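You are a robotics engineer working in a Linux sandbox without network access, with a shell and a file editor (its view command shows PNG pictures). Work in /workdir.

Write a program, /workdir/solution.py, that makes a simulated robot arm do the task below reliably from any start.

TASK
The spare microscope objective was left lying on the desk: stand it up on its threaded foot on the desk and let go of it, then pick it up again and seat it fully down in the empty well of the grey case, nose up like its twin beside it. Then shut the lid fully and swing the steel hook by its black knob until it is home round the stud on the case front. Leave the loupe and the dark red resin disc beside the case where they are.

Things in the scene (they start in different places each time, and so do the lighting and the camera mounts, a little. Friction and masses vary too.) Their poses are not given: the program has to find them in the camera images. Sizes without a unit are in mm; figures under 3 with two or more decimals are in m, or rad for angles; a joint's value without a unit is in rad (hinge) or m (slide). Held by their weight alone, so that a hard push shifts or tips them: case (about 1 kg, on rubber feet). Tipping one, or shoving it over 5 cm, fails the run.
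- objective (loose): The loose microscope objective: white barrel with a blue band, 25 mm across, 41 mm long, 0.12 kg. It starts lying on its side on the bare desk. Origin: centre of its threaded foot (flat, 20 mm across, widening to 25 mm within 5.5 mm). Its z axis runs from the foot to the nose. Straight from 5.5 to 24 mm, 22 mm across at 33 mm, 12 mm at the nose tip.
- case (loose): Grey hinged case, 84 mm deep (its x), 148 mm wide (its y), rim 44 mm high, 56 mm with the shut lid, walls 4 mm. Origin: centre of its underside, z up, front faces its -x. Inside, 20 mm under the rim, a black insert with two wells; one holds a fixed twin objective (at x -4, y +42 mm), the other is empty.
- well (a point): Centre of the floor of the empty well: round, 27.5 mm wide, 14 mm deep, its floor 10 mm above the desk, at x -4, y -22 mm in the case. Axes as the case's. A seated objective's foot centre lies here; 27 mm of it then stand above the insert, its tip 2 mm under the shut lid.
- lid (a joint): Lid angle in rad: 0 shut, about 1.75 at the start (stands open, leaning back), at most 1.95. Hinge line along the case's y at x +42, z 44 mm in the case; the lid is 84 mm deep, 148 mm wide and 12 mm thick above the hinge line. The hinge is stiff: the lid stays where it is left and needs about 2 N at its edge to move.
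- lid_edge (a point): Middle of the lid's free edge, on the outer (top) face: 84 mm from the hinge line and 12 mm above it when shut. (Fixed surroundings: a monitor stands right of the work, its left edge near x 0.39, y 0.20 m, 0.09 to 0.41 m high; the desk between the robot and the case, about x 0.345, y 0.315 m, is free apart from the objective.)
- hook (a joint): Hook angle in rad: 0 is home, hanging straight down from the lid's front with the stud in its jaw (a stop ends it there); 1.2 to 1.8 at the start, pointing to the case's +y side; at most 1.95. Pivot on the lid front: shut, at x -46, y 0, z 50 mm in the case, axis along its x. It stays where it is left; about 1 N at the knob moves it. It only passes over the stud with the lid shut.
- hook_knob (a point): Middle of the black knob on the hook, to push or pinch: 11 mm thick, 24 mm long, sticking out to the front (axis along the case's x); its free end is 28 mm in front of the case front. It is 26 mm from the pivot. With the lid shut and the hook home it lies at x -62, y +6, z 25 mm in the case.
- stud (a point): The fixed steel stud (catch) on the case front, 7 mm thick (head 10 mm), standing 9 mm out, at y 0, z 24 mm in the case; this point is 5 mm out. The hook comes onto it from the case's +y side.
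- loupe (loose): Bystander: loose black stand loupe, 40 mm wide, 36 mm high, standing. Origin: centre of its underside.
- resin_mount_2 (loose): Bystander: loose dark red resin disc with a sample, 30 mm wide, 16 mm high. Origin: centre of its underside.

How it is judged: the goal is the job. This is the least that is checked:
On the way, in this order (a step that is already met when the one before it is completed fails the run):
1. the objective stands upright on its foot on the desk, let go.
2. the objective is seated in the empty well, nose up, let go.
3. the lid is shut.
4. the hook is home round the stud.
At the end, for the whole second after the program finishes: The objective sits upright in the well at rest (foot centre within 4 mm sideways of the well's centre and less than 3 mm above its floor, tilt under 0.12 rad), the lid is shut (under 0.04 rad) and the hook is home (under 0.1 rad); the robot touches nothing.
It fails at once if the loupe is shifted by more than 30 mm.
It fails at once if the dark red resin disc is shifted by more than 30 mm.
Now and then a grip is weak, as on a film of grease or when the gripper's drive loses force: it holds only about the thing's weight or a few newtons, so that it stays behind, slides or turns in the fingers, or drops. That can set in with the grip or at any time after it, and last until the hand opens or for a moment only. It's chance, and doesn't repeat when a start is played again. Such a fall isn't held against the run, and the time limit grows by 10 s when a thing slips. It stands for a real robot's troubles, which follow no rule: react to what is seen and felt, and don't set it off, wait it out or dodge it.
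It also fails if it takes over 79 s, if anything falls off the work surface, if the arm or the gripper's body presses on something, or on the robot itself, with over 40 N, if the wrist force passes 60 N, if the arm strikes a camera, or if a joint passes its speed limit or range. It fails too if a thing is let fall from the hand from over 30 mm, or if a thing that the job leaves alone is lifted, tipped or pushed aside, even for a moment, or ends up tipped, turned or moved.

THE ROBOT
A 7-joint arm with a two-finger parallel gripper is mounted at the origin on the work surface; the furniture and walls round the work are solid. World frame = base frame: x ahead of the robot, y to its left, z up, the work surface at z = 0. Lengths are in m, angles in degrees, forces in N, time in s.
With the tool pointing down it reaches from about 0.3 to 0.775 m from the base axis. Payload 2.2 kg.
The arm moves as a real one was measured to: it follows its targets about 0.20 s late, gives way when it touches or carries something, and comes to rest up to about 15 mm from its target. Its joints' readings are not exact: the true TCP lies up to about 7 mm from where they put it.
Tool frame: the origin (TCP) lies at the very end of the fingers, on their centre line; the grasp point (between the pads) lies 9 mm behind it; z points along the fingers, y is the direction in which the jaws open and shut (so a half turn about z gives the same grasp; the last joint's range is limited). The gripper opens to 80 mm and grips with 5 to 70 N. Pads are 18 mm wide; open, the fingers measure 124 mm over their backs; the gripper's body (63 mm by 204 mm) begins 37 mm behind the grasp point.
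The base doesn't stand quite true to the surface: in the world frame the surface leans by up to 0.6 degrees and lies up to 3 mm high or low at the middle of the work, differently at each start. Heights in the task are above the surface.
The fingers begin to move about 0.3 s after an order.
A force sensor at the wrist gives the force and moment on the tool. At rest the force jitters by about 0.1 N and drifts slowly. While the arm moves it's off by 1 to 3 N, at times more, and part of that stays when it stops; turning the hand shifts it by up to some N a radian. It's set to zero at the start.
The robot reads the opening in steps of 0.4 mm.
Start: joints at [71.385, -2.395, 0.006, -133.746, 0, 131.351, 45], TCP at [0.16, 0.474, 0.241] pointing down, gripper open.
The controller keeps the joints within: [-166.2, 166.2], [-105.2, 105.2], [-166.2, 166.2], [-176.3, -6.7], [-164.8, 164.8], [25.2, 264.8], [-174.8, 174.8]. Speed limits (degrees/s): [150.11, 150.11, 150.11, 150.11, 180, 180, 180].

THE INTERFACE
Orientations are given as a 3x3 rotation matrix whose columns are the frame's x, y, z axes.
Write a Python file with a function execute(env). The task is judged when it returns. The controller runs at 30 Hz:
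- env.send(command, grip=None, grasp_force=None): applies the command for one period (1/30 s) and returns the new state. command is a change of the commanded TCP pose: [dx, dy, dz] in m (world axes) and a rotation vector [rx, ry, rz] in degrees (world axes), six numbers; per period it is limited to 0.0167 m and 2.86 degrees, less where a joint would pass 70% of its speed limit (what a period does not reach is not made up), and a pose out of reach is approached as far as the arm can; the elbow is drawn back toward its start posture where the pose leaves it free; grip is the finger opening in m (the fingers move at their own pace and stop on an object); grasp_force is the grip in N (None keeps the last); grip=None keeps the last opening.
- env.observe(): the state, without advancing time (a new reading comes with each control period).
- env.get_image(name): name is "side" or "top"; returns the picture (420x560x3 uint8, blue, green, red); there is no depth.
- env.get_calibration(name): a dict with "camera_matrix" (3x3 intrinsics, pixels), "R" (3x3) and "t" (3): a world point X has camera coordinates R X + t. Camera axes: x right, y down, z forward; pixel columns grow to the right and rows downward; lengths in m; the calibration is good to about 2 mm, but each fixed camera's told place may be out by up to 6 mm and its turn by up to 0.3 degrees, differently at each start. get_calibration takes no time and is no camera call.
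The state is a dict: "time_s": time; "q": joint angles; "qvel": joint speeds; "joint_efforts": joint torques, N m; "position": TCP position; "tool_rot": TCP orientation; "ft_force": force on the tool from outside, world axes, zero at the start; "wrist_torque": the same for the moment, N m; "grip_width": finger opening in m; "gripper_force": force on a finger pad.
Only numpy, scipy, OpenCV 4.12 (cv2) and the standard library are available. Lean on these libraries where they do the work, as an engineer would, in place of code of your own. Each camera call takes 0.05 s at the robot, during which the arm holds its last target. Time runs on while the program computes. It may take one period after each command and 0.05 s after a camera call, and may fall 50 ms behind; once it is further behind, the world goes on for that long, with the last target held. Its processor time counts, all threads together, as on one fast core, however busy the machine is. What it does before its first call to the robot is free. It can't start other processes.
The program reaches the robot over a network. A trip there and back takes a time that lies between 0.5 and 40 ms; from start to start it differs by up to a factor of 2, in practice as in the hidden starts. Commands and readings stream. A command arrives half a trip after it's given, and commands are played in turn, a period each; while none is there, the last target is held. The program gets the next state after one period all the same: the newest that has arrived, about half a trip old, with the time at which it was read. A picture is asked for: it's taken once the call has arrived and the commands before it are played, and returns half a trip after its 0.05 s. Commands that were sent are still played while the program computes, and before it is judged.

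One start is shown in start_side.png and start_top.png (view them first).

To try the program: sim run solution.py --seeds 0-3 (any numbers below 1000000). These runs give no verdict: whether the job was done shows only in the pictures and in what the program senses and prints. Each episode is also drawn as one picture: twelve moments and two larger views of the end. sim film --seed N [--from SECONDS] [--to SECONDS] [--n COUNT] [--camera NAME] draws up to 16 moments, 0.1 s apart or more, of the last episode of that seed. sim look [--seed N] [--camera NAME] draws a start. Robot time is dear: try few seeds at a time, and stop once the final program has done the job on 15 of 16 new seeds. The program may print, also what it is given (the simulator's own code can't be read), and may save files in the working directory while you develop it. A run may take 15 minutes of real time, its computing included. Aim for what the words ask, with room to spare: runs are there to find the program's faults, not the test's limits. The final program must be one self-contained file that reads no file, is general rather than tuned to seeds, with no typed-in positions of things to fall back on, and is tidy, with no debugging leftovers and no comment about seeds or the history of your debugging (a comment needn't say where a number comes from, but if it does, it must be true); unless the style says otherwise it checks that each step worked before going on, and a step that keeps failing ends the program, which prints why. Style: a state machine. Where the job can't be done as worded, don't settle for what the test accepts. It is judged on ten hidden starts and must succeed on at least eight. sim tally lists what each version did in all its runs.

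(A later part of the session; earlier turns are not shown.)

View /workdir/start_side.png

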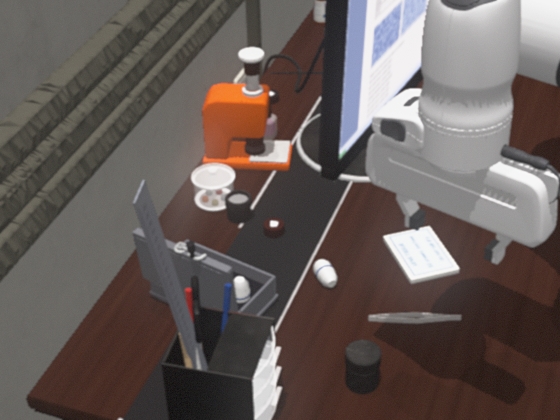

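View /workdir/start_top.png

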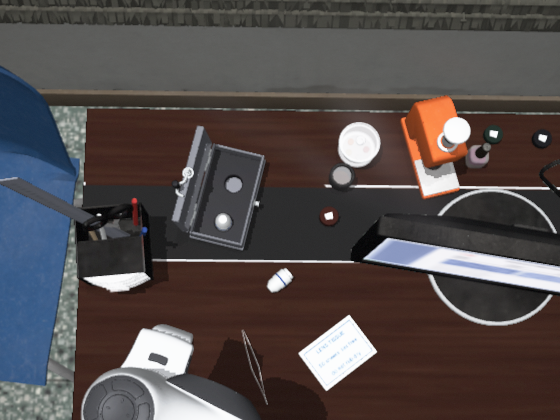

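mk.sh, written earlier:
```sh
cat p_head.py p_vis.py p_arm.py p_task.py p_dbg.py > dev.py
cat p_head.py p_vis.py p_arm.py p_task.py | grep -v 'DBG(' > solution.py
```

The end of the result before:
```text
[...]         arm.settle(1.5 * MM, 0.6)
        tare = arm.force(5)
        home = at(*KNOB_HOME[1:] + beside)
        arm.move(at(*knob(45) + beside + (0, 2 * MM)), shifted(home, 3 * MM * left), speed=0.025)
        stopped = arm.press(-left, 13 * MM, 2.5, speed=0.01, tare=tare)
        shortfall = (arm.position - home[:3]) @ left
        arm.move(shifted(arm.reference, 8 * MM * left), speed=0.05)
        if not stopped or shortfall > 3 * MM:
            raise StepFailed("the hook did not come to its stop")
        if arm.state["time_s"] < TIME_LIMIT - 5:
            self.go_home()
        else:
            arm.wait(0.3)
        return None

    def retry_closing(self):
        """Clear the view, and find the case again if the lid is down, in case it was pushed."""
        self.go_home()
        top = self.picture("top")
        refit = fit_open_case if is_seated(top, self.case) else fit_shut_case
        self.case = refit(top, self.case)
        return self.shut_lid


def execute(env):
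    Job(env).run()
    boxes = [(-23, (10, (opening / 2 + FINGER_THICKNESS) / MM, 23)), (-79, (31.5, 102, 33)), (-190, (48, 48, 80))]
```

```bash
cd /workdir && sh mk.sh; wc solution.py; cat -n solution.py | sed -n 1,520p
```

```bash
cd /workdir && cat -n solution.py | sed -n 520,860p
```

```bash
cd /workdir && cat -n solution.py | sed -n '860,$p'
```

```text
 1010  5682 46658 solution.py
     1	"""Stand the spare objective up, seat it in its case, shut the lid and swing the hook home.
     2	
     3	The hand is too wide to grip the objective at a slant where it lies, so it is first turned on the
     4	desk until its nose points at the robot. Gripped there at 45 degrees, a half turn of the wrist
     5	stands it up. Each time it is put down and seen again, the offset between the top camera and the
     6	arm is corrected. Heights are found by touch. Lengths are in m, angles in rad.
     7	"""
     8	from collections import Counter, deque
     9	from dataclasses import dataclass
    10	from itertools import product
    11	
    12	import cv2
    13	import numpy as np
    14	from scipy import ndimage
    15	from scipy.optimize import least_squares
    16	from scipy.spatial.transform import Rotation
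    17	
    18	MM = 1e-3
    19	DEG = np.pi / 180
    20	UP = np.array([0.0, 0.0, 1.0])
    21	
    22	# The objective: (height above the foot, radius) along its outline.
    23	PROFILE = np.array([[0, 10], [5.5, 12.5], [24, 12.5], [33, 11], [41, 6]]) * MM
    24	RADIUS = 12.5 * MM
    25	LENGTH = 41 * MM
    26	
    27	# The case, in its own frame.
    28	HALF_DEPTH, HALF_WIDTH, WALL = 42 * MM, 74 * MM, 4 * MM
    29	RIM_Z, INSERT_Z = 44 * MM, 24 * MM
    30	WELL = np.array([-4, -22, 10]) * MM
    31	TWIN = np.array([-4, 42, 10]) * MM
    32	WELL_RADIUS = 13.75 * MM
    33	LID_DEPTH, LID_THICKNESS, LID_MAX = 84 * MM, 12 * MM, 1.95
    34	HOOK_PIVOT_Z, KNOB_ARM, KNOB_RADIUS = 50 * MM, 26 * MM, 5.5 * MM
    35	KNOB_HOME = np.array([-62, 6, 25]) * MM
    36	
    37	
    38	class StepFailed(Exception):
    39	    """A step did not work: why, and the state to go on with if that is already known."""
    40	
    41	    def __init__(self, reason, then=None):
    42	        super().__init__(reason)
    43	        self.then = then
    44	
    45	
    46	def heading_vector(heading):
    47	    return np.array([np.cos(heading), np.sin(heading), 0.0])
    48	
    49	
    50	def wrap(angle):
    51	    return (angle + np.pi) % (2 * np.pi) - np.pi
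    52	
    53	
    54	# ---------------------------------------------------------------------------------- vision
    55	
    56	CIRCLE = np.array([heading_vector(a) for a in np.linspace(0, 2 * np.pi, 36, endpoint=False)])
    57	
    58	
    59	class Picture:
    60	    """One picture with its calibration. Only blue is kept: the desk is darkest in it."""
    61	
    62	    def __init__(self, image, calibration):
    63	        self.blue = image[..., 0].astype(np.float32)
    64	        self.K, self.R, self.t = (np.asarray(calibration[k]) for k in ("camera_matrix", "R", "t"))
    65	
    66	    def project(self, points):
    67	        pixels = (np.asarray(points) @ self.R.T + self.t) @ self.K.T
    68	        return pixels[..., :2] / pixels[..., 2:]
    69	
    70	    def on_plane(self, pixel, z):
    71	        eye = -self.R.T @ self.t
    72	        ray = self.R.T @ np.linalg.solve(self.K, [*pixel, 1.0])
    73	        return eye + ray * (z - eye[2]) / ray[2]
    74	
    75	    def sample(self, pixels):
    76	        return ndimage.map_coordinates(self.blue, [pixels[..., 1], pixels[..., 0]],
    77	                                       order=1, mode="nearest")
    78	
    79	    def edges(self, pixels, normals, reach):
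    80	        """The steepest fall from bright to dark along each normal, and its slope per pixel."""
    81	        step, margin = 0.2, 8
    82	        count = round(reach / step) + margin
    83	        offsets = step * np.arange(-count, count + 1)
    84	        profiles = self.sample(pixels[:, None] + offsets[:, None] * normals[:, None])
    85	        fall = -ndimage.gaussian_filter1d(profiles, 2.0, axis=1, order=1)[:, margin:-margin] / step
    86	        best = offsets[margin:-margin][fall.argmax(axis=1)]
    87	        return pixels + best[:, None] * normals, fall.max(axis=1)
    88	
    89	    def blobs(self):
    90	        """Bright patches of about the objective's size, each as an array of pixels."""
    91	        disc = cv2.getStructuringElement(cv2.MORPH_ELLIPSE, (7, 7))
    92	        found = []
    93	        for level in (105, 150, 190, 220):
    94	            mask = (self.blue > level).astype(np.uint8)
    95	            mask = cv2.morphologyEx(mask, cv2.MORPH_OPEN, disc)
    96	            count, labels, stats, centres = cv2.connectedComponentsWithStats(mask)
    97	            for i in range(1, count):
    98	                x, y, w, h, area = stats[i]
    99	                is_new = all(np.linalg.norm(b.mean(axis=0) - centres[i]) > 3 for b in found)
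   100	                if 110 < area < 520 and max(w, h) < 40 and is_new:
   101	                    found.append(np.argwhere(labels[y:y + h, x:x + w] == i)[:, ::-1] + (x, y))
   102	        return found
   103	
   104	
   105	@dataclass
   106	class Objective:
   107	    """The objective as seen: heading is the way its nose points, None when it stands."""
   108	    foot: np.ndarray
   109	    heading: float | None
   110	    match: float = 0.0
   111	
   112	    @property
   113	    def upright(self):
   114	        return self.heading is None
   115	
   116	    def point(self, height):
   117	        """The point on its axis at this height above the foot."""
   118	        return self.foot + height * (UP if self.upright else heading_vector(self.heading))
   119	
   120	    def surface(self):
   121	        axis = self.point(1.0) - self.foot
   122	        u = heading_vector(0.0) if self.upright else UP
   123	        turn = np.linspace(0, 2 * np.pi, 24, endpoint=False)[:, None]
   124	        ring = np.cos(turn) * u + np.sin(turn) * np.cross(axis, u)
   125	        return np.vstack([self.point(z) + r * ring for z, r in PROFILE])
   126	
   127	    def moved(self, change):
   128	        """Shifted by change[:2] in mm and turned about its middle by change[2] in degrees."""
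   129	        foot = self.foot + np.r_[change[:2], 0] * MM
   130	        if self.upright:
   131	            return Objective(foot, None)
   132	        heading = self.heading + change[2] * DEG
   133	        swing = LENGTH / 2 * (heading_vector(self.heading) - heading_vector(heading))
   134	        return Objective(foot + swing, heading)
   135	
   136	
   137	def outline(pixels, count=48):
   138	    """Evenly spaced points on the convex hull of the pixels, and their outward normals."""
   139	    hull = cv2.convexHull(pixels.astype(np.float32))[:, 0].astype(float)
   140	    hull = np.vstack([hull, hull[:1]])
   141	    run = np.r_[0, np.cumsum(np.linalg.norm(np.diff(hull, axis=0), axis=1))]
   142	    at = np.linspace(0, run[-1], count, endpoint=False)
   143	    points = np.c_[np.interp(at, run, hull[:, 0]), np.interp(at, run, hull[:, 1])]
   144	    along = np.roll(points, -1, axis=0) - np.roll(points, 1, axis=0)
   145	    return points, along[:, ::-1] * (1, -1) / np.linalg.norm(along, axis=1, keepdims=True)
   146	
   147	
   148	def fit_objective(picture, objective, reaches=(3.0, 1.6)):
   149	    """Fit the silhouette to the picture's edges; match is the share of it that lies on one."""
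   150	    turn = np.linspace(0, 2 * np.pi, 120, endpoint=False)
   151	    directions = np.array([np.cos(turn), np.sin(turn)])
   152	    for reach in reaches:
   153	        edges, slope = picture.edges(*outline(picture.project(objective.surface())), reach)
   154	        extent = edges @ directions
   155	
   156	        def misfit(change):
   157	            support = (picture.project(objective.moved(change).surface()) @ directions).max(axis=0)
   158	            return (extent - support).max(axis=1)
   159	
   160	        fit = least_squares(lambda c: np.r_[misfit(c) * (slope > 15), 0.01 * c], np.zeros(3),
   161	                            loss="cauchy", f_scale=0.5, ftol=1e-2, max_nfev=8)
   162	        match = np.mean((slope > 15) * np.exp(-(misfit(fit.x) / 0.9) ** 2))
   163	        objective = objective.moved(fit.x)
   164	    objective.match = match
   165	    return objective
   166	
   167	
   168	def find_near(picture, objective):
   169	    """Fit the objective in a picture that may show it up to 18 pixels from where it is thought."""
   170	    points, normals = outline(picture.project(objective.surface()))
   171	    shifts = np.array(list(product(range(-18, 19, 2), repeat=2)))[:, None]
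   172	    contrast = picture.sample(shifts + points - 2 * normals) - picture.sample(shifts + points + 2 * normals)
   173	    shift = shifts[np.clip(contrast, -60, 60).mean(axis=1).argmax(), 0]
   174	    foot = picture.on_plane(picture.project(objective.foot) + shift, objective.foot[2])
   175	    return fit_objective(picture, Objective(foot, objective.heading))
   176	
   177	
   178	def explain_blob(picture, blob, floor):
   179	    """The pose, standing or lying at height floor, that best explains a bright patch."""
   180	    centre = blob.mean(axis=0)
   181	    variances, axes = np.linalg.eigh(np.cov(blob.T))
   182	    guesses = []
   183	    if variances[1] < 2.0 * variances[0]:
   184	        guesses.append(Objective(picture.on_plane(centre, floor + 19 * MM) - 19 * MM * UP, None))
   185	    if variances[1] > 1.4 * variances[0]:
   186	        middle = picture.on_plane(centre, floor + RADIUS)
   187	        dx, dy, _ = picture.on_plane(centre + axes[:, 1], floor + RADIUS) - middle
   188	        for heading in np.arctan2(dy, dx) + np.array([0, np.pi]):
   189	            guesses.append(Objective(middle - 19 * MM * heading_vector(heading), heading))
   190	    return max((fit_objective(picture, guess) for guess in guesses), key=lambda o: o.match)
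   191	
   192	
   193	@dataclass
   194	class Case:
   195	    """The pose of the case."""
   196	    origin: np.ndarray
   197	    yaw: float
   198	
   199	    @property
   200	    def axes(self):
   201	        c, s = np.cos(self.yaw), np.sin(self.yaw)
   202	        return np.array([[c, -s, 0], [s, c, 0], [0, 0, 1]])
   203	
   204	    def to_world(self, points):
   205	        return self.origin + np.asarray(points) @ self.axes.T
   206	
   207	    def to_local(self, points):
   208	        return (np.asarray(points) - self.origin) @ self.axes
   209	
   210	    def contains(self, point):
   211	        return bool(np.all(np.abs(self.to_local(point)[:2]) < (HALF_DEPTH, HALF_WIDTH)))
   212	
   213	
   214	def lid_point(angle, along, y, height=LID_THICKNESS):
   215	    """In the case's frame, the lid's point this far from the hinge and this high above it."""
   216	    c, s = np.cos(angle), np.sin(angle)
   217	    return np.stack(np.broadcast_arrays(HALF_DEPTH - along * c + height * s, y,
   218	                                        RIM_Z + along * s + height * c), axis=-1)
   219	
   220	
   221	def rim_line():
   222	    """Points along the middle of the front and side rims, and their outward normals."""
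   223	    x, y = HALF_DEPTH - WALL / 2, HALF_WIDTH - WALL / 2
   224	    points = [(-x, v, RIM_Z) for v in np.linspace(-0.9 * y, 0.9 * y, 28)]
   225	    normals = [(-1.0, 0, 0)] * len(points)
   226	    for side in (-1.0, 1.0):
   227	        points += [(u, side * y, RIM_Z) for u in np.linspace(-0.8 * x, 0.8 * x, 14)]
   228	        normals += [(0, side, 0)] * 14
   229	    return np.array(points), np.array(normals)
   230	
   231	
   232	def fit_case_edges(picture, case, points, outward, reaches):
   233	    """Refine the pose on edges of the case that are darker on their outward side."""
   234	    def moved(change):
   235	        return Case(case.origin + np.r_[change[:2], 0] * MM, case.yaw + change[2] * DEG)
   236	
   237	    for reach in reaches:
   238	        pixels = picture.project(case.to_world(points))
   239	        normals = picture.project(case.to_world(points + MM * outward)) - pixels
   240	        normals /= np.linalg.norm(normals, axis=1, keepdims=True)
   241	        edges, slope = picture.edges(pixels, normals, reach)
   242	
   243	        def misfit(change):
   244	            return ((picture.project(moved(change).to_world(points)) - edges) * normals).sum(axis=1)
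   245	
   246	        fit = least_squares(lambda c: np.clip(slope / 25, 0, 1) * misfit(c), np.zeros(3),
   247	                            loss="cauchy", f_scale=0.5, ftol=1e-3)
   248	        case = moved(fit.x)
   249	    return case
   250	
   251	
   252	def fit_open_case(picture, case):
   253	    """Refine the pose on both edges of the rim and on the outline of the empty well's floor."""
   254	    rim, out = rim_line()
   255	    eye = case.to_local(-picture.R.T @ picture.t)
   256	    well = WELL + WELL_RADIUS * CIRCLE
   257	    well[CIRCLE @ (eye - WELL) > 0, 2] = INSERT_Z  # on the camera's side the mouth hides the floor
   258	    points = np.vstack([rim + out * WALL / 2, rim - out * WALL / 2, well])
   259	    return fit_case_edges(picture, case, points, np.vstack([out, -out, CIRCLE]), (2.0, 1.4, 1.0))
   260	
   261	
   262	def fit_shut_case(picture, case):
   263	    """Refine the pose on the shut lid's sides and back; its front merges with the case's foot."""
   264	    rim, out = rim_line()
   265	    back = np.where(out[:, :1] < 0, (-1, 1, 1), 1)
   266	    points = (rim + out * WALL / 2 + LID_THICKNESS * UP) * back
   267	    return fit_case_edges(picture, case, points, out * back, (3.5, 2.0, 1.2))
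   268	
   269	
   270	def find_case(picture):
   271	    """Try each bright patch as the twin objective, and look round it for the case's rim."""
   272	    rim, out = rim_line()
   273	    bands = np.stack([rim, rim - 5 * MM * out, rim + 5 * MM * out]) - TWIN * (1, 1, 0)
   274	    yaws = np.arange(-180, 180, 1.5) * DEG
   275	    turned = np.stack([Case(np.zeros(3), yaw).to_world(bands) for yaw in yaws])
   276	    best_score, best = 0.0, None
   277	    for blob in picture.blobs():
   278	        twin = picture.on_plane(blob.mean(axis=0), 33 * MM) * (1, 1, 0)
   279	        ridge, inside, outside = picture.sample(picture.project(twin + turned)).transpose(1, 0, 2)
   280	        scores = np.clip(ridge - (inside + outside) / 2, -20, 20).mean(axis=1)
   281	        if scores.max() > best_score:
   282	            yaw = yaws[scores.argmax()]
   283	            best_score, best = scores.max(), Case(Case(twin, yaw).to_world(-TWIN * (1, 1, 0)), yaw)
   284	    if best_score < 10:
   285	        raise StepFailed("the case is not in the picture")
   286	    return fit_open_case(picture, best)
   287	
   288	
   289	def is_seated(picture, case):
   290	    """Whether the objective stands on the well's axis: bright all round its nose, dark beyond it."""
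   291	    seen = fit_objective(picture, Objective(case.to_world(WELL), None))
   292	    off_axis = np.linalg.norm(case.to_local(seen.foot) - WELL)
   293	    nose = picture.sample(picture.project(case.to_world(WELL + 36 * MM * UP + 8 * MM * CIRCLE)))
   294	    points, normals = outline(picture.project(seen.surface()))
   295	    beyond = picture.sample(points + 2.5 * normals)
   296	    return off_axis < 3 * MM and nose.min() > beyond.max() + 15
   297	
   298	
   299	def find_open_lid(picture, case):
   300	    """The angle at which the lid's front face, which then looks up, is a bright strip."""
   301	    angles = np.arange(1.4, LID_MAX + 0.02, 0.01)[:, None]
   302	    y = np.r_[np.linspace(-68, -14, 14), np.linspace(50, 68, 5)] * MM
   303	
   304	    def brightness(height):
   305	        pixels = picture.project(case.to_world(lid_point(angles, LID_DEPTH, y, height)))
   306	        return picture.sample(pixels).mean(axis=1)
   307	
   308	    scores = (brightness(LID_THICKNESS - 2 * MM) - brightness(LID_THICKNESS + 2 * MM)
   309	              + brightness(2 * MM) - brightness(-2 * MM))
   310	    return float(angles[scores.argmax(), 0])
   311	
   312	
   313	# ------------------------------------------------------------------------------------- arm
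   314	
   315	PERIOD = 1 / 30
   316	# Modified Denavit-Hartenberg rows (a, d, alpha) of the arm.
   317	LINKS = [(0, 0.333, 0), (0, 0, -90), (0, 0.316, 90), (0.0825, 0, 90),
   318	         (-0.0825, 0.384, -90), (0, 0, 90), (0.088, 0, 90)]
   319	JOINT_STEP = 0.6 * np.array([150, 150, 150, 150, 180, 180, 180]) * DEG * PERIOD
   320	# The arm acts as a spring and damper at the flange plus one in each joint (SI units).
   321	FLANGE_SPRING, JOINT_SPRING = np.repeat([400, 15], 3), np.array([40, 30, 50, 24, 35, 25, 10])
   322	FLANGE_DAMPER, JOINT_DAMPER = np.repeat([42, 2.3], 3), np.array([4.6, 6.9, 5.7, 5.7, 3.4, 2.3, 1.1])
   323	ELBOW_MASS, WRIST_MASS, HAND_MASS, ROTOR_INERTIA = 5.5, 1.9, 2.8, 0.05
   324	FRICTION = np.array([0.4, 0.9, 0.5, 0.6, 0.7, 0.55, 0.3])  # a little short, so that joints can rest
   325	SAG = np.array([0, -0.85, 0, 0.4, 0, 0, 0])
   326	DELAY = 4  # periods from a command to its effect in the readings
   327	FLANGE_TO_TCP = 0.112
   328	OBJECTIVE_WEIGHT = 1.2
   329	PAD_HALF, PAD_SETBACK = 9 * MM, 9 * MM
   330	TIP_THICKNESS, FINGER_THICKNESS = 8 * MM, 14 * MM  # at the very end, and behind the pad
   331	GRIP_FORCE = 40.0
   332	COLLISION_FORCE = 25.0
   333	
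   334	
   335	def pose(position, heading, lean=(0, 0, 0)):
   336	    """A pose as six numbers that can be interpolated: the TCP, the lean and the heading.
   337	
   338	    The heading is that of the tool's x axis with the tool pointing down. The lean is a level
   339	    vector to where the hand then leans, as long as the angle.
   340	    """
   341	    return np.r_[position, lean[:2], heading]
   342	
   343	
   344	def orientation(target):
   345	    return (Rotation.from_rotvec([-target[4], target[3], 0])
   346	            * Rotation.from_euler("xz", [np.pi, target[5]]))
   347	
   348	
   349	def shifted(target, offset):
   350	    return target + np.r_[offset, 0, 0, 0]
   351	
   352	
   353	def twist(position, rotation, from_position, from_rotation):
   354	    return np.r_[position - from_position, (rotation * from_rotation.inv()).as_rotvec()]
   355	
   356	
   357	def arm_model(state):
   358	    """The TCP's Jacobian, and the stiffness, damping and inertia matrices of the joints."""
   359	    frame, columns = np.eye(4), []
   360	    for (a, d, alpha), q in zip(LINKS, np.radians(state["q"])):
   361	        c, s, ca, sa = np.cos(q), np.sin(q), np.cos(alpha * DEG), np.sin(alpha * DEG)
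   362	        frame = frame @ [[c, -s, 0, a], [s * ca, c * ca, -sa, -d * sa],
   363	                         [s * sa, c * sa, ca, d * ca], [0, 0, 0, 1]]
   364	        columns.append(frame[:3, 2:].T)
   365	    axes, origins = np.transpose(columns, (1, 0, 2))
   366	
   367	    def jacobian(point, joints=7):
   368	        return np.hstack([np.cross(axes, point - origins), axes]).T * (np.arange(7) < joints)
   369	
   370	    flange = jacobian(state["position"] - FLANGE_TO_TCP * axes[6])
   371	    masses = ((ELBOW_MASS, jacobian(origins[3], 3)), (WRIST_MASS, jacobian(origins[5], 5)),
   372	              (HAND_MASS, flange))
   373	    return (jacobian(state["position"]),
   374	            flange.T * FLANGE_SPRING @ flange + np.diag(JOINT_SPRING),
   375	            flange.T * FLANGE_DAMPER @ flange + np.diag(JOINT_DAMPER),
   376	            sum(m * J[:3].T @ J[:3] for m, J in masses) + ROTOR_INERTIA * np.eye(7))
   377	
   378	
   379	class Arm:
   380	    """Follows a reference pose, making up for the joints' friction and sag."""
   381	
   382	    def __init__(self, env):
   383	        self.env = env
   384	        self.state = env.observe()
   385	        x_axis = self.rotation[:, 0]
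   386	        self.reference = pose(self.position, np.arctan2(x_axis[1], x_axis[0]))
   387	        self.commanded = self.position.copy(), Rotation.from_matrix(self.rotation)
   388	        self.in_transit = deque([self.reference] * DELAY, maxlen=DELAY)
   389	        self.velocity = np.zeros(6)
   390	        self.bias = np.zeros(6)
   391	        self.lead = np.zeros(7)  # the friction allowance in use, from -1 to 1 for each joint
   392	        self.forces = deque([self.state["ft_force"]], maxlen=5)
   393	        self.pad_forces = deque([0.0], maxlen=3)
   394	        self.opening = 80 * MM
   395	        self.carrying = False
   396	        self.gripped_width = 0.0
   397	
   398	    @property
   399	    def position(self):
   400	        return np.asarray(self.state["position"])
   401	
   402	    @property
   403	    def rotation(self):
   404	        return np.asarray(self.state["tool_rot"])
   405	
   406	    @property
   407	    def width(self):
   408	        return self.state["grip_width"]
   409	
   410	    @property
   411	    def leaning(self):
   412	        return np.linalg.norm(self.reference[3:5]) > 10 * DEG
   413	
   414	    @property
   415	    def slipping(self):
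   416	        """Whether the grip has gone weak, or the objective has slid down to its tapered nose."""
   417	        return max(self.pad_forces) < 0.75 * GRIP_FORCE or self.gripped_width - self.width > 0.9 * MM
   418	
   419	    def force(self, periods=2):
   420	        return np.mean(list(self.forces)[-periods:], axis=0)
   421	
   422	    def step(self, reference, correct=True, touching=False):
   423	        """Send one period of the reference, offset by what it takes to make the arm follow it."""
   424	        J, stiffness, damping, inertia = arm_model(self.state)
   425	        inverse = np.linalg.pinv(J)
   426	        rotation = orientation(reference)
   427	        velocity = twist(reference[:3], rotation, self.reference[:3], orientation(self.reference)) / PERIOD
   428	        acceleration = (velocity - self.velocity) / PERIOD
   429	        due = self.in_transit[0]
   430	        self.in_transit.append(reference)
   431	        self.reference, self.velocity = reference, velocity
   432	        if correct:
   433	            error = twist(due[:3], orientation(due), self.position, Rotation.from_matrix(self.rotation))
   434	            speed = np.linalg.norm(velocity[:3]) + 0.1 * np.linalg.norm(velocity[3:])
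   435	            if not touching:
   436	                self.bias += 1.5 * PERIOD * error / (1 + (speed / 0.04) ** 2)
   437	            wanted = inverse @ (velocity + 3.0 * error) * PERIOD
   438	            self.lead = np.clip(self.lead + np.clip(wanted / (0.03 * DEG), -0.5, 0.5), -1, 1)
   439	        torque = (inertia @ inverse @ acceleration + damping @ inverse @ velocity
   440	                  + self.lead * FRICTION + SAG + self.carrying * OBJECTIVE_WEIGHT * J[2])
   441	        offset = self.bias + J @ np.linalg.solve(stiffness, torque)
   442	
   443	        change = twist(reference[:3] + offset[:3], Rotation.from_rotvec(offset[3:]) * rotation,
   444	                       *self.commanded)
   445	        change /= max(1, np.linalg.norm(change[:3]) / 0.016, np.linalg.norm(change[3:]) / (2.8 * DEG),
   446	                      np.max(np.abs(inverse @ change) / JOINT_STEP))
   447	        self.commanded = (self.commanded[0] + change[:3],
   448	                          Rotation.from_rotvec(change[3:]) * self.commanded[1])
   449	        self.state = self.env.send(np.r_[change[:3], change[3:] / DEG],
   450	                                   grip=self.opening, grasp_force=GRIP_FORCE)
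   451	        self.forces.append(self.state["ft_force"])
   452	        self.pad_forces.append(self.state["gripper_force"])
   453	        held_back = np.linalg.norm(self.position - self.in_transit[0][:3]) > 30 * MM
   454	        if held_back or np.linalg.norm(self.force()) > COLLISION_FORCE:
   455	            self.halt()
   456	            raise StepFailed("the arm ran into something")
   457	        if self.carrying and self.width < 10 * MM:
   458	            self.carrying = False
   459	            self.halt()
   460	            raise StepFailed("the objective slipped out of the fingers")
   461	
   462	    def halt(self):
   463	        """Take the place where the arm is as the reference."""
   464	        self.reference = np.r_[self.position, self.reference[3:]]
   465	        self.in_transit.extend([self.reference] * DELAY)
   466	        self.velocity = np.zeros(6)
   467	
   468	    def wait(self, seconds, correct=True):
   469	        for _ in range(round(seconds / PERIOD)):
   470	            self.step(self.reference, correct)
   471	
   472	    def move(self, *waypoints, speed=0.25, wary=False):
   473	        """Go by way of the waypoints, rounding the corners; if wary, stop short on a slip."""
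   474	        path = [self.reference]
   475	        for target in waypoints:
   476	            change = target - path[-1]
   477	            seconds = max(np.linalg.norm(change[:3]) / speed, np.linalg.norm(change[3:5]) / (45 * DEG),
   478	                          np.linalg.norm(change[3:]) / (72 * DEG), PERIOD)
   479	            path += list(np.linspace(path[-1], target, int(np.ceil(seconds / PERIOD)) + 1)[1:])
   480	        window = np.hanning(17)[1:-1]
   481	        padded = np.pad(path, ((6, 7), (0, 0)), mode="edge")
   482	        for reference in ndimage.convolve1d(padded, window / window.sum(), axis=0, mode="nearest"):
   483	            self.step(reference)
   484	            if wary and self.slipping:
   485	                self.halt()
   486	                return False
   487	        return True
   488	
   489	    def settle(self, tolerance, timeout=1.0):
   490	        """Wait until the TCP has stayed near the reference for three periods."""
   491	        near = 0
   492	        for _ in range(round(timeout / PERIOD)):
   493	            self.step(self.reference)
   494	            near = near + 1 if np.linalg.norm(self.position - self.reference[:3]) < tolerance else 0
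   495	            if near == 3:
   496	                return
   497	
   498	    def press(self, direction, distance, force, speed=0.02, tare=None, give=0.0):
   499	        """Advance until this force resists; tell whether it did within the distance.
   500	
   501	        With give, in m/s per N, the hand yields to sideways forces on the way.
   502	        """
   503	        tare = self.force(5) if tare is None else tare
   504	        steps = round(distance / speed / PERIOD) + 4
   505	        for i in range(steps + DELAY):
   506	            felt = self.force() - tare
   507	            if -felt @ direction > force:
   508	                self.halt()
   509	                return True
   510	            sideways = felt - (felt @ direction) * direction
   511	            sideways *= 1 - 1.0 / max(np.linalg.norm(sideways), 1.0)
   512	            velocity = speed * direction * np.clip(min(i + 1, steps - i) / 4, 0, 1) + give * sideways
   513	            self.step(shifted(self.reference, velocity * PERIOD), touching=np.linalg.norm(felt) > 1.5)
   514	        return False
   515	
   516	    def grip(self, rise=0.0):
   517	        """Close the fingers, rising this far as they start, and check that they hold something."""
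   518	        opening, self.opening = self.opening, 0.0
   519	        self.move(shifted(self.reference, rise * UP))
   520	        widths = deque(maxlen=4)
```

```text
   520	        widths = deque(maxlen=4)
   521	        for _ in range(45):
   522	            self.step(self.reference, correct=False)
   523	            widths.append(self.width)
   524	            if len(widths) == 4 and np.ptp(widths) < 0.3 * MM and self.width < opening - 2 * MM:
   525	                break
   526	        if self.width < 15 * MM:
   527	            raise StepFailed("the fingers closed on nothing")
   528	        self.carrying, self.gripped_width = True, self.width
   529	
   530	    def release(self, opening):
   531	        self.carrying = False
   532	        self.opening = opening
   533	        for _ in range(30):
   534	            self.step(self.reference, correct=False)
   535	            if self.width > opening - 4 * MM:
   536	                return
   537	
   538	    def fingertip_height(self):
   539	        """The height of the lowest corner of the fingertips."""
   540	        corner = PAD_HALF, self.width / 2 + TIP_THICKNESS
   541	        return self.position[2] - np.abs(self.rotation[2, :2]) @ corner
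   542	
   543	
   544	# ------------------------------------------------------------------------------------ task
   545	
   546	# Where the objective is turned and stood up: on the free desk, a hand's length from the monitor.
   547	WORK_SPOT = np.array([0.33, 0.325, 0.0])
   548	WORK_RADIUS = 0.14  # farther away, the clutter leaves the hand no room
   549	TO_ROBOT = 222 * DEG
   550	SLANT = 45 * DEG * heading_vector(TO_ROBOT)
   551	MONITOR = np.array([(x, y, z) for x in (0.365, 0.39) for y in (0.20, 0.17, 0.14)
   552	                    for z in np.linspace(0.09, 0.41, 12)])
   553	UPRIGHT_GRIP = 16 * MM  # TCP above the foot: on the straight barrel, yet clear of the insert
   554	MAX_FAILURES = 3
   555	TIME_LIMIT = 79.0
   556	
   557	
   558	def nearest_half_turn(heading, near):
   559	    """The heading or its opposite, whichever is nearer: both give the same grasp."""
   560	    return near + wrap(2 * (heading - near)) / 2
   561	
   562	
   563	def at_height(target, z):
   564	    return np.r_[target[:2], z, target[3:]]
   565	
   566	
   567	def clearance(target, opening, obstacles):
   568	    """The least distance from the fingers, the hand and the wrist to the obstacle points."""
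   569	    local = orientation(target).inv().apply(obstacles - target[:3]) / MM
   570	    boxes = [(-23, (10, (opening / 2 + FINGER_THICKNESS) / MM, 23)), (-79, (31.5, 102, 33)), (-190, (48, 48, 80))]
   571	    return MM * min(np.max(np.abs(local - (0, 0, z)) - half, axis=1).min() for z, half in boxes)
   572	
   573	
   574	class Job:
   575	    """The state machine. Each state is a method that returns the next state."""
   576	
   577	    def __init__(self, env):
   578	        self.env = env
   579	        self.arm = Arm(env)
   580	        self.home = self.arm.reference
   581	        self.case = None
   582	        self.lid_angle = None
   583	        self.objective = None
   584	        self.scenery = []  # places of the bright patches that are not the objective
   585	        self.camera_error = np.zeros(3)  # a place as the top camera has it, less as the arm has it
   586	        self.desk = None  # height of the desk as the arm has it
   587	
   588	    def run(self):
   589	        state, failures = self.survey, Counter()
   590	        while state is not None:
   591	            try:
   592	                state = state()
   593	            except StepFailed as failure:
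   594	                name = state.__name__
   595	                failures[name] += 1
   596	                print(f"{name}: {failure}")
   597	                if failures[name] == MAX_FAILURES:
   598	                    print(f"Giving up: {name} failed {MAX_FAILURES} times.")
   599	                    return
   600	                state = failure.then or self.recovery(state)
   601	        print("The objective is seated, the lid is shut and the hook is home.")
   602	
   603	    def recovery(self, state):
   604	        if state == self.survey:
   605	            return state
   606	        if state in (self.shut_lid, self.swing_hook, self.retry_closing):
   607	            return self.retry_closing
   608	        return self.withdraw
   609	
   610	    # Seeing.
   611	
   612	    def picture(self, name):
   613	        return Picture(self.env.get_image(name), self.env.get_calibration(name))
   614	
   615	    def patches(self, top):
   616	        """The bright patches that could be the objective, with their places."""
   617	        found = []
   618	        for blob in top.blobs():
   619	            place = top.on_plane(blob.mean(axis=0), 20 * MM)
   620	            within = np.linalg.norm(place - WORK_SPOT) < WORK_RADIUS or self.case.contains(place)
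   621	            is_twin = np.linalg.norm((self.case.to_local(place) - TWIN)[:2]) < 12 * MM
   622	            if within and not is_twin and all(np.linalg.norm(place - s) > 4 * MM for s in self.scenery):
   623	                found.append((place, blob))
   624	        return found
   625	
   626	    def locate(self, top):
   627	        """Find the objective, and return the state that deals with it as it is."""
   628	        patches = self.patches(top)
   629	        fits = [explain_blob(top, blob, INSERT_Z if self.case.contains(place) else 0.0)
   630	                for place, blob in patches]
   631	        best = max(fits, key=lambda fit: fit.match, default=None)
   632	        if best is not None and best.match > 0.65:
   633	            self.objective = best
   634	            if best.upright:
   635	                return self.seat
   636	            middle = best.point(LENGTH / 2)
   637	            if self.case.contains(middle):
   638	                return self.fetch
   639	            on_spot = np.linalg.norm((self.to_arm(middle) - WORK_SPOT)[:2]) < 25 * MM
   640	            in_line = abs(wrap(best.heading - TO_ROBOT)) < 15 * DEG
   641	            return self.stand if on_spot and in_line and self.desk is not None else self.turn
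   642	        strays = [(top.sample(blob).mean(), place) for place, blob in patches if self.case.contains(place)]
   643	        if strays:  # no clean outline: it leans on a wall or in the well's mouth
   644	            place = max(strays, key=lambda stray: stray[0])[1]
   645	            self.objective = Objective(place, None)
   646	            return self.fetch
   647	        raise StepFailed("the objective is not in view")
   648	
   649	    def to_arm(self, point):
   650	        return point - self.camera_error + (self.desk or 0.0) * UP
   651	
   652	    def case_point(self, x, y, z):
   653	        return self.to_arm(self.case.to_world([x, y, z]))
   654	
   655	    def calibrate(self, before, gripped, released):
   656	        """Correct the camera's error from where the objective is seen after it was put down."""
   657	        (grip_position, grip_rotation), (position, rotation) = gripped, released
   658	        carry = rotation @ np.diag([1, 0, 1]) @ grip_rotation.T  # the jaws centre it along tool y
   659	        expected = position + carry @ (self.to_arm(before.point(18 * MM)) - grip_position)
   660	        miss = self.to_arm(self.objective.point(18 * MM)) - expected
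   661	        # Lying, it may have rolled, so only its place along its axis tells anything.
   662	        told = np.eye(3)[:2] if self.objective.upright else heading_vector(self.objective.heading)[None]
   663	        gain = (told @ (np.eye(3) - carry))[:, :2]
   664	        update = np.linalg.solve(gain.T @ gain + 0.02 * np.eye(2), gain.T @ told @ miss)
   665	        if np.linalg.norm(update) < 20 * MM:
   666	            self.camera_error[:2] += update
   667	
   668	    # Handling.
   669	
   670	    def obstacles(self):
   671	        """Points on the monitor, the case, the twin and the open lid, as the arm has them."""
   672	        x, y = np.linspace(-HALF_DEPTH, HALF_DEPTH, 10), np.linspace(-HALF_WIDTH, HALF_WIDTH, 16)
   673	        body = [(u, v, z) for u in x for v in y for z in (20 * MM, RIM_Z)]
   674	        lid = [lid_point(self.lid_angle, s, v, 0.0) for s in np.linspace(0, LID_DEPTH, 6) for v in y]
   675	        return np.vstack([MONITOR, self.to_arm(self.case.to_world([*body, *lid, TWIN + LENGTH * UP]))])
   676	
   677	    def lying_grasp(self):
   678	        """The pose and opening to grip the lying objective from above with room to spare.
   679	
   680	        The hand may lean about the objective's axis, and at need take it askew or by its ends.
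   681	        """
   682	        objective, obstacles = self.objective, self.obstacles()
   683	        play = 45 * MM if self.desk is None else 24 * MM  # at first the camera's error is unknown
   684	        across = heading_vector(objective.heading + np.pi / 2)
   685	        choices = []
   686	        for (skew, cost), roll in product(((0, 0), (-20, 10), (20, 10), (90, 12)), (0, -8, 8, -13, 13)):
   687	            by_ends = skew == 90
   688	            opening = min(play + (LENGTH if by_ends else 2 * RADIUS), 80 * MM)
   689	            half_width = PAD_HALF if by_ends else opening / 2 + TIP_THICKNESS
   690	            lean = roll * DEG * across
   691	            tcp = (self.to_arm(objective.point(LENGTH / 2 if by_ends else 16 * MM)) - PAD_SETBACK * lean
   692	                   + (half_width * np.sin(abs(roll) * DEG) - RADIUS) * UP)
   693	            target = pose(tcp, nearest_half_turn(objective.heading + skew * DEG, 130 * DEG), lean)
   694	            room = clearance(target, opening, obstacles)
   695	            merit = min(room / MM, 12) - cost - 0.3 * abs(roll)
   696	            choices += [(merit, target, opening)] if room > 0 else []
   697	        if not choices:
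   698	            raise StepFailed("the hand has no room where the objective lies")
   699	        return max(choices, key=lambda choice: choice[0])[1:]
   700	
   701	    def touch_desk(self, target):
   702	        """Lower the open fingers round the lying objective; return the desk's height."""
   703	        arm = self.arm
   704	        margin = 16 * MM if self.desk is None else 8 * MM
   705	        arm.move(at_height(target, 75 * MM), shifted(target, margin * UP))
   706	        arm.settle(2 * MM, 0.6)
   707	        if not arm.press(-UP, 2 * margin + 5 * MM, 3.0) or abs(arm.fingertip_height()) > 12 * MM:
   708	            raise StepFailed("the fingertips did not find the desk")
   709	        return arm.fingertip_height()
   710	
   711	    def lift(self, height, speed):
   712	        """Lift what was just gripped; if the grip gives, set it back and take a fresh one."""
   713	        arm = self.arm
   714	        grasp = arm.reference
   715	        for _ in range(3):
   716	            if arm.move(shifted(grasp, height * UP), speed=speed, wary=True):
   717	                return
   718	            print("The grip is weak: gripping again.")
   719	            arm.wait(0.2)
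   720	            self.put_down(arm.position[2] - grasp[2] + 10 * MM, speed=0.03)
   721	            arm.move(grasp, speed=0.05)
   722	            arm.grip()
   723	        raise StepFailed("the grip keeps giving way")
   724	
   725	    def put_down(self, reach, speed=0.02):
   726	        """Lower the objective until it touches, let go, and return where the hand was."""
   727	        arm = self.arm
   728	        arm.settle(2 * MM, 0.5)
   729	        if not arm.press(-UP, reach, 3.0, speed):
   730	            raise StepFailed("the objective did not touch down")
   731	        arm.wait(0.1, correct=False)
   732	        released = arm.position, arm.rotation
   733	        arm.release(arm.width + 18 * MM)
   734	        return released
   735	
   736	    def nose_to_robot(self):
   737	        """The hand's heading at which the held objective's nose points at the robot.
   738	
   739	        The jaws have squared the objective up, across its barrel or else by its two ends.
   740	        """
   741	        heading = self.arm.reference[5]
   742	        square = heading + (np.pi / 2 if self.arm.width > 33 * MM else 0.0)
   743	        turned = heading + TO_ROBOT - nearest_half_turn(square, self.objective.heading)
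   744	        return np.pi / 2 + wrap(turned - np.pi / 2)
   745	
   746	    def expect(self, state, complaint):
   747	        """Draw the hand back out of both cameras' way; check that the objective is ready for state."""
   748	        arm = self.arm
   749	        place = WORK_SPOT + 55 * MM * heading_vector(TO_ROBOT) + 72 * MM * UP
   750	        heading = nearest_half_turn(TO_ROBOT, arm.reference[5])
   751	        if abs(heading - arm.reference[5]) > 45 * DEG:  # a finger is in front of the objective
   752	            self.straighten_over_spot(heading)
   753	        arm.move(pose(place, heading, SLANT))
   754	        arm.wait(0.1)
   755	        following = self.locate(self.picture("top"))
   756	        if following != state:
   757	            self.straighten_over_spot(heading)
   758	            raise StepFailed(complaint, following)
   759	
   760	    def straighten_over_spot(self, heading):
   761	        """Hover upright over the work spot: tilting the hand higher up flips the wrist over."""
   762	        arm = self.arm
   763	        clear = at_height(arm.reference, max(arm.reference[2], 65 * MM))
   764	        arm.move(clear, pose(WORK_SPOT + 65 * MM * UP, heading))
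   765	
   766	    def go_home(self):
   767	        """Rise clear of the case and go back to the start, from where nothing is hidden."""
   768	        arm = self.arm
   769	        risen = at_height(arm.reference, max(arm.reference[2], 0.13))
   770	        arm.move(risen, np.r_[self.home[:5], risen[5]])
   771	        arm.wait(0.1)
   772	
   773	    def carry_to_desk(self, heading):
   774	        """Lift the objective out of the case and put it down on the work spot."""
   775	        arm = self.arm
   776	        lifted = at_height(arm.reference, self.desk + 85 * MM)
   777	        over_spot = np.r_[WORK_SPOT[:2], lifted[2:]]
   778	        arm.move(lifted, over_spot, pose(WORK_SPOT + (self.desk + 36 * MM) * UP, heading), speed=0.18)
   779	        self.put_down(42 * MM, speed=0.03)
   780	
   781	    def feel_for_well(self, seated, tare):
   782	        """Lower the objective into the well, trying beside it if it lands on the insert."""
   783	        arm = self.arm
   784	        landed = arm.press(-UP, 33 * MM, 5.0, speed=0.035, tare=tare, give=3 * MM)
   785	        for x, y in ((0, 0), (0, -4), (0, 4), (-4, 0), (4, 0)):
   786	            if x or y:
   787	                beside = shifted(seated, self.case.axes @ [x, y, 0] * MM)
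   788	                lifted = arm.position[2] + 4 * MM
   789	                arm.move(at_height(arm.reference, lifted), at_height(beside, lifted), speed=0.03)
   790	                arm.settle(1 * MM, 0.5)
   791	            if x or y or not landed:
   792	                landed = arm.press(-UP, 34 * MM, 5.0, speed=0.018, tare=tare, give=3 * MM)
   793	            # An objective that has slid down the fingers seats earlier; the taper tells how much.
   794	            allowance = 10 * MM + 4 * max(arm.gripped_width - arm.width, 0)
   795	            if landed and arm.position[2] < seated[2] + allowance:
   796	                return True
   797	        return False
   798	
   799	    # States.
   800	
   801	    def survey(self):
   802	        """Find the case and the objective."""
   803	        top = self.picture("top")
   804	        self.case = find_case(top)
   805	        self.lid_angle = find_open_lid(top, self.case)
   806	        if self.locate(top) != self.turn:
   807	            raise StepFailed("no objective is seen lying on the desk")
   808	        middle = self.objective.point(LENGTH / 2)
   809	        self.scenery = [p for p, _ in self.patches(top) if np.linalg.norm(p - middle) > LENGTH / 2]
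   810	        aside = find_near(self.picture("side"), self.objective)
   811	        if aside.match > 0.5:  # the cameras err independently, so the truth is likeliest between
   812	            self.camera_error = 0.4 * (middle - aside.point(LENGTH / 2))
   813	        return self.turn
   814	
   815	    def turn(self):
   816	        """Lay the objective on the work spot with its nose towards the robot."""
   817	        arm, objective = self.arm, self.objective
   818	        target, arm.opening = self.lying_grasp()
   819	        self.desk = self.touch_desk(target)
   820	        arm.grip(rise=1.2 * MM)
   821	        gripped = arm.position, arm.rotation
   822	        self.lift(12 * MM, speed=0.08)
   823	
   824	        above = np.r_[WORK_SPOT[:2], arm.reference[2:]]
   825	        arm.move(above, pose(above[:3], self.nose_to_robot()), speed=0.1)
   826	        released = self.put_down(25 * MM)
   827	        self.expect(self.stand, "the objective does not lie as it was put")
   828	        self.calibrate(objective, gripped, released)
   829	        return self.stand
   830	
   831	    def stand(self):
   832	        """Grip the objective at a slant and stand it up with a half turn about the fingers."""
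   833	        arm, objective = self.arm, self.objective
   834	        heading = nearest_half_turn(objective.heading, arm.reference[5])
   835	        opposite = heading - np.pi if heading > TO_ROBOT - np.pi / 2 else heading + np.pi
   836	        lean = 45 * DEG * heading_vector(objective.heading)
   837	
   838	        def holding(grasp_point, heading, lean):
   839	            target = pose(grasp_point, heading, lean)
   840	            return shifted(target, PAD_SETBACK * orientation(target).apply(UP))
   841	
   842	        arm.opening = 52 * MM
   843	        if not arm.leaning:
   844	            self.straighten_over_spot(heading)
   845	        self.touch_desk(holding(self.to_arm(objective.point(20 * MM)), heading, lean))
   846	        arm.grip(rise=1.2 * MM)
   847	        gripped = arm.position, arm.rotation
   848	        self.lift(9 * MM, speed=0.08)
   849	
   850	        # With less slant the hand's ends clear the desk while the objective stays just above it.
   851	        carry = WORK_SPOT + (self.desk + 37 * MM) * UP
   852	        arm.move(holding(carry, heading, 0.62 * lean), holding(carry, opposite, 0.62 * lean),
   853	                 holding(carry, opposite, lean))
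   854	        released = self.put_down(34 * MM)
   855	        self.expect(self.seat, "the objective does not stand")
   856	        self.calibrate(objective, gripped, released)
   857	        return self.seat
   858	
   859	    def seat(self):
   860	        """Grip the standing objective from above and lower it into the well."""
```

```text
   860	        """Grip the standing objective from above and lower it into the well."""
   861	        arm, case, objective = self.arm, self.case, self.objective
   862	        on_desk = not case.contains(objective.foot)
   863	        before = find_near(self.picture("side"), objective)
   864	        arm.opening = 50 * MM if on_desk else 40 * MM
   865	        target = pose(self.to_arm(objective.point(UPRIGHT_GRIP)), case.yaw)
   866	        if clearance(target, arm.opening, self.obstacles() if on_desk else MONITOR) < 0:
   867	            raise StepFailed("the hand has no room where the objective stands")
   868	        arm.move(shifted(target, 54 * MM * UP), shifted(target, 40 * MM * UP))
   869	        arm.move(target, speed=0.08)
   870	        arm.settle(0.8 * MM, 0.7)
   871	        arm.grip()
   872	
   873	        # The jaws push the objective to their middle; the side camera sees how far.
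   874	        jaw_axis = case.axes[:, 1]
   875	        after = fit_objective(self.picture("side"), before, reaches=(5, 3, 1.6))
   876	        pushed = (after.foot - before.foot) @ jaw_axis
   877	        if not on_desk or before.match < 0.5 or after.match < 0.35:
   878	            pushed = 0.0
   879	        foot = objective.foot + pushed * jaw_axis
   880	        self.camera_error += ((self.to_arm(foot) - arm.position) @ jaw_axis) * jaw_axis
   881	        seated = pose(arm.position + case.to_world(WELL) - foot, case.yaw)
   882	
   883	        above = shifted(seated, 52 * MM * UP)
   884	        self.lift(above[2] - arm.reference[2], speed=0.14)
   885	        arm.move(above, speed=0.16)
   886	        arm.settle(1.5 * MM, 0.5)
   887	        if not self.feel_for_well(seated, arm.force(5)):
   888	            self.carry_to_desk(case.yaw)
   889	            raise StepFailed("the objective did not enter the well")
   890	        self.camera_error += ((seated[:3] - arm.position) @ jaw_axis) * jaw_axis
   891	        arm.wait(0.2, correct=False)
   892	        arm.release(38 * MM)
   893	        return self.check_seat
   894	
   895	    def fetch(self):
   896	        """Take an objective that has fallen over in the case back to the desk."""
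   897	        arm, case, objective = self.arm, self.case, self.objective
   898	        x, y, _ = case.to_local(objective.point(18 * MM))
   899	        # The jaws stay parallel to the lid, and the fingers between the walls and the twin.
   900	        x, y = np.clip(x, -25 * MM, 14 * MM), np.clip(y, -30 * MM, -10 * MM)
   901	        target = pose(self.case_point(x, y, INSERT_Z), case.yaw)
   902	        arm.opening = 48 * MM
   903	        arm.move(shifted(target, 80 * MM * UP), shifted(target, 36 * MM * UP))
   904	        arm.settle(1.5 * MM, 0.5)
   905	        arm.press(-UP, 42 * MM, 4.0, speed=0.035)
   906	        arm.grip(rise=2 * MM)
   907	        self.carry_to_desk(case.yaw if objective.upright else self.nose_to_robot())
   908	        arm.move(at_height(arm.reference, 55 * MM))
   909	        self.expect(self.stand, "the objective is back on the desk, but not in line")
   910	        return self.stand
   911	
   912	    def withdraw(self):
   913	        """Put down whatever is still held, and clear the view."""
   914	        arm = self.arm
   915	        if arm.carrying:
   916	            arm.wait(0.3)
   917	            arm.press(-UP, 0.1, 4.0, speed=0.03)
   918	        arm.release(min(max(arm.width + 10 * MM, 38 * MM), 80 * MM))
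   919	        if arm.leaning:
   920	            self.straighten_over_spot(arm.reference[5])
   921	        self.go_home()
   922	        return self.look
   923	
   924	    def look(self):
   925	        """Go on from wherever the case and the objective now are."""
   926	        top = self.picture("top")
   927	        self.case = fit_open_case(top, self.case)
   928	        return self.shut_lid if is_seated(top, self.case) else self.locate(top)
   929	
   930	    def check_seat(self):
   931	        """Move out of the top camera's way, and look that the objective stands in the well."""
   932	        arm = self.arm
   933	        aside = self.case_point(*WELL) + (-0.17, 0.01, 0.16)
   934	        arm.move(shifted(arm.reference, 95 * MM * UP), pose(aside, self.case.yaw - 45 * DEG))
   935	        top = self.picture("top")
   936	        if not is_seated(top, self.case):
   937	            raise StepFailed("the objective is not seen seated in the well")
   938	        return self.shut_lid
   939	
   940	    def shut_lid(self):
   941	        """Straddle the lid's edge and draw it down with the finger behind it."""
   942	        arm, case = self.arm, self.case
   943	        arm.opening = 40 * MM
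   944	
   945	        def pushing(angle):
   946	            # Leaning to the case's left keeps the forearm away from the monitor.
   947	            lean = np.interp(angle, [0.5, 1.4], [25, 8]) * DEG
   948	            corner = case.axes @ [arm.opening / 2, 0, -PAD_HALF * np.sin(lean)]
   949	            contact = self.case_point(*lid_point(angle, 72 * MM, -36 * MM))
   950	            return pose(contact - corner, case.yaw - np.pi / 2, lean * case.axes[:, 1])
   951	
   952	        start = shifted(pushing(self.lid_angle), 14 * MM * case.axes[:, 0])
   953	        arm.move(shifted(start, 65 * MM * UP), shifted(start, 25 * MM * UP))
   954	        arm.move(start, speed=0.08)
   955	        arm.move(pushing(self.lid_angle - 0.1), speed=0.03)
   956	        arm.move(*map(pushing, np.linspace(self.lid_angle - 0.2, 0.1, 12)), speed=0.07)
   957	        pressed = arm.press(-UP, 24 * MM, 6.0)
   958	        gap = arm.position[2] - pushing(0.0)[2]
   959	        arm.move(shifted(arm.reference, 25 * MM * UP))
   960	        if not pressed or gap > 5 * MM:
   961	            raise StepFailed("the lid is not down on the rim")
   962	        self.lid_angle = 0.4  # a further try need only press it down again
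   963	        return self.swing_hook
   964	
   965	    def swing_hook(self):
   966	        """With closed fingers, push the knob half way down from above, then home from the side."""
   967	        arm, case = self.arm, self.case
   968	        arm.opening = 0.0
   969	        left = case.axes[:, 1]
   970	
   971	        def at(y, z):
   972	            return pose(self.case_point(-66 * MM, y, z), case.yaw, 10 * DEG * left)
   973	
   974	        def knob(degrees):
   975	            angle = degrees * DEG
   976	            return np.array([KNOB_ARM * np.sin(angle), HOOK_PIVOT_Z - KNOB_ARM * np.cos(angle)])
   977	
   978	        on_top = np.array([0, KNOB_RADIUS])
   979	        beside = np.array([KNOB_RADIUS + FINGER_THICKNESS, -5 * MM])
   980	        arm.move(at(KNOB_ARM, 85 * MM), at(KNOB_ARM, 76 * MM))
   981	        arm.settle(1.5 * MM, 0.6)
   982	        arm.move(*(at(*knob(a) + on_top) for a in (90, 75, 60, 45)), speed=0.04)
   983	        arm.move(at(*knob(45) + on_top + (3 * MM, 6 * MM)), at(*knob(45) + (28 * MM, 10 * MM)),
   984	                 at(*knob(45) + beside + (7 * MM, 2 * MM)), speed=0.06)
   985	        arm.settle(1.5 * MM, 0.6)
   986	        tare = arm.force(5)
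   987	        home = at(*KNOB_HOME[1:] + beside)
   988	        arm.move(at(*knob(45) + beside + (0, 2 * MM)), shifted(home, 3 * MM * left), speed=0.025)
   989	        stopped = arm.press(-left, 13 * MM, 2.5, speed=0.01, tare=tare)
   990	        shortfall = (arm.position - home[:3]) @ left
   991	        arm.move(shifted(arm.reference, 8 * MM * left), speed=0.05)
   992	        if not stopped or shortfall > 3 * MM:
   993	            raise StepFailed("the hook did not come to its stop")
   994	        if arm.state["time_s"] < TIME_LIMIT - 5:
   995	            self.go_home()
   996	        else:
   997	            arm.wait(0.3)
   998	        return None
   999	
  1000	    def retry_closing(self):
  1001	        """Clear the view, and find the case again if the lid is down, in case it was pushed."""
  1002	        self.go_home()
  1003	        top = self.picture("top")
  1004	        refit = fit_open_case if is_seated(top, self.case) else fit_shut_case
  1005	        self.case = refit(top, self.case)
  1006	        return self.shut_lid
  1007	
  1008	
  1009	def execute(env):
  1010	    Job(env).run()
```

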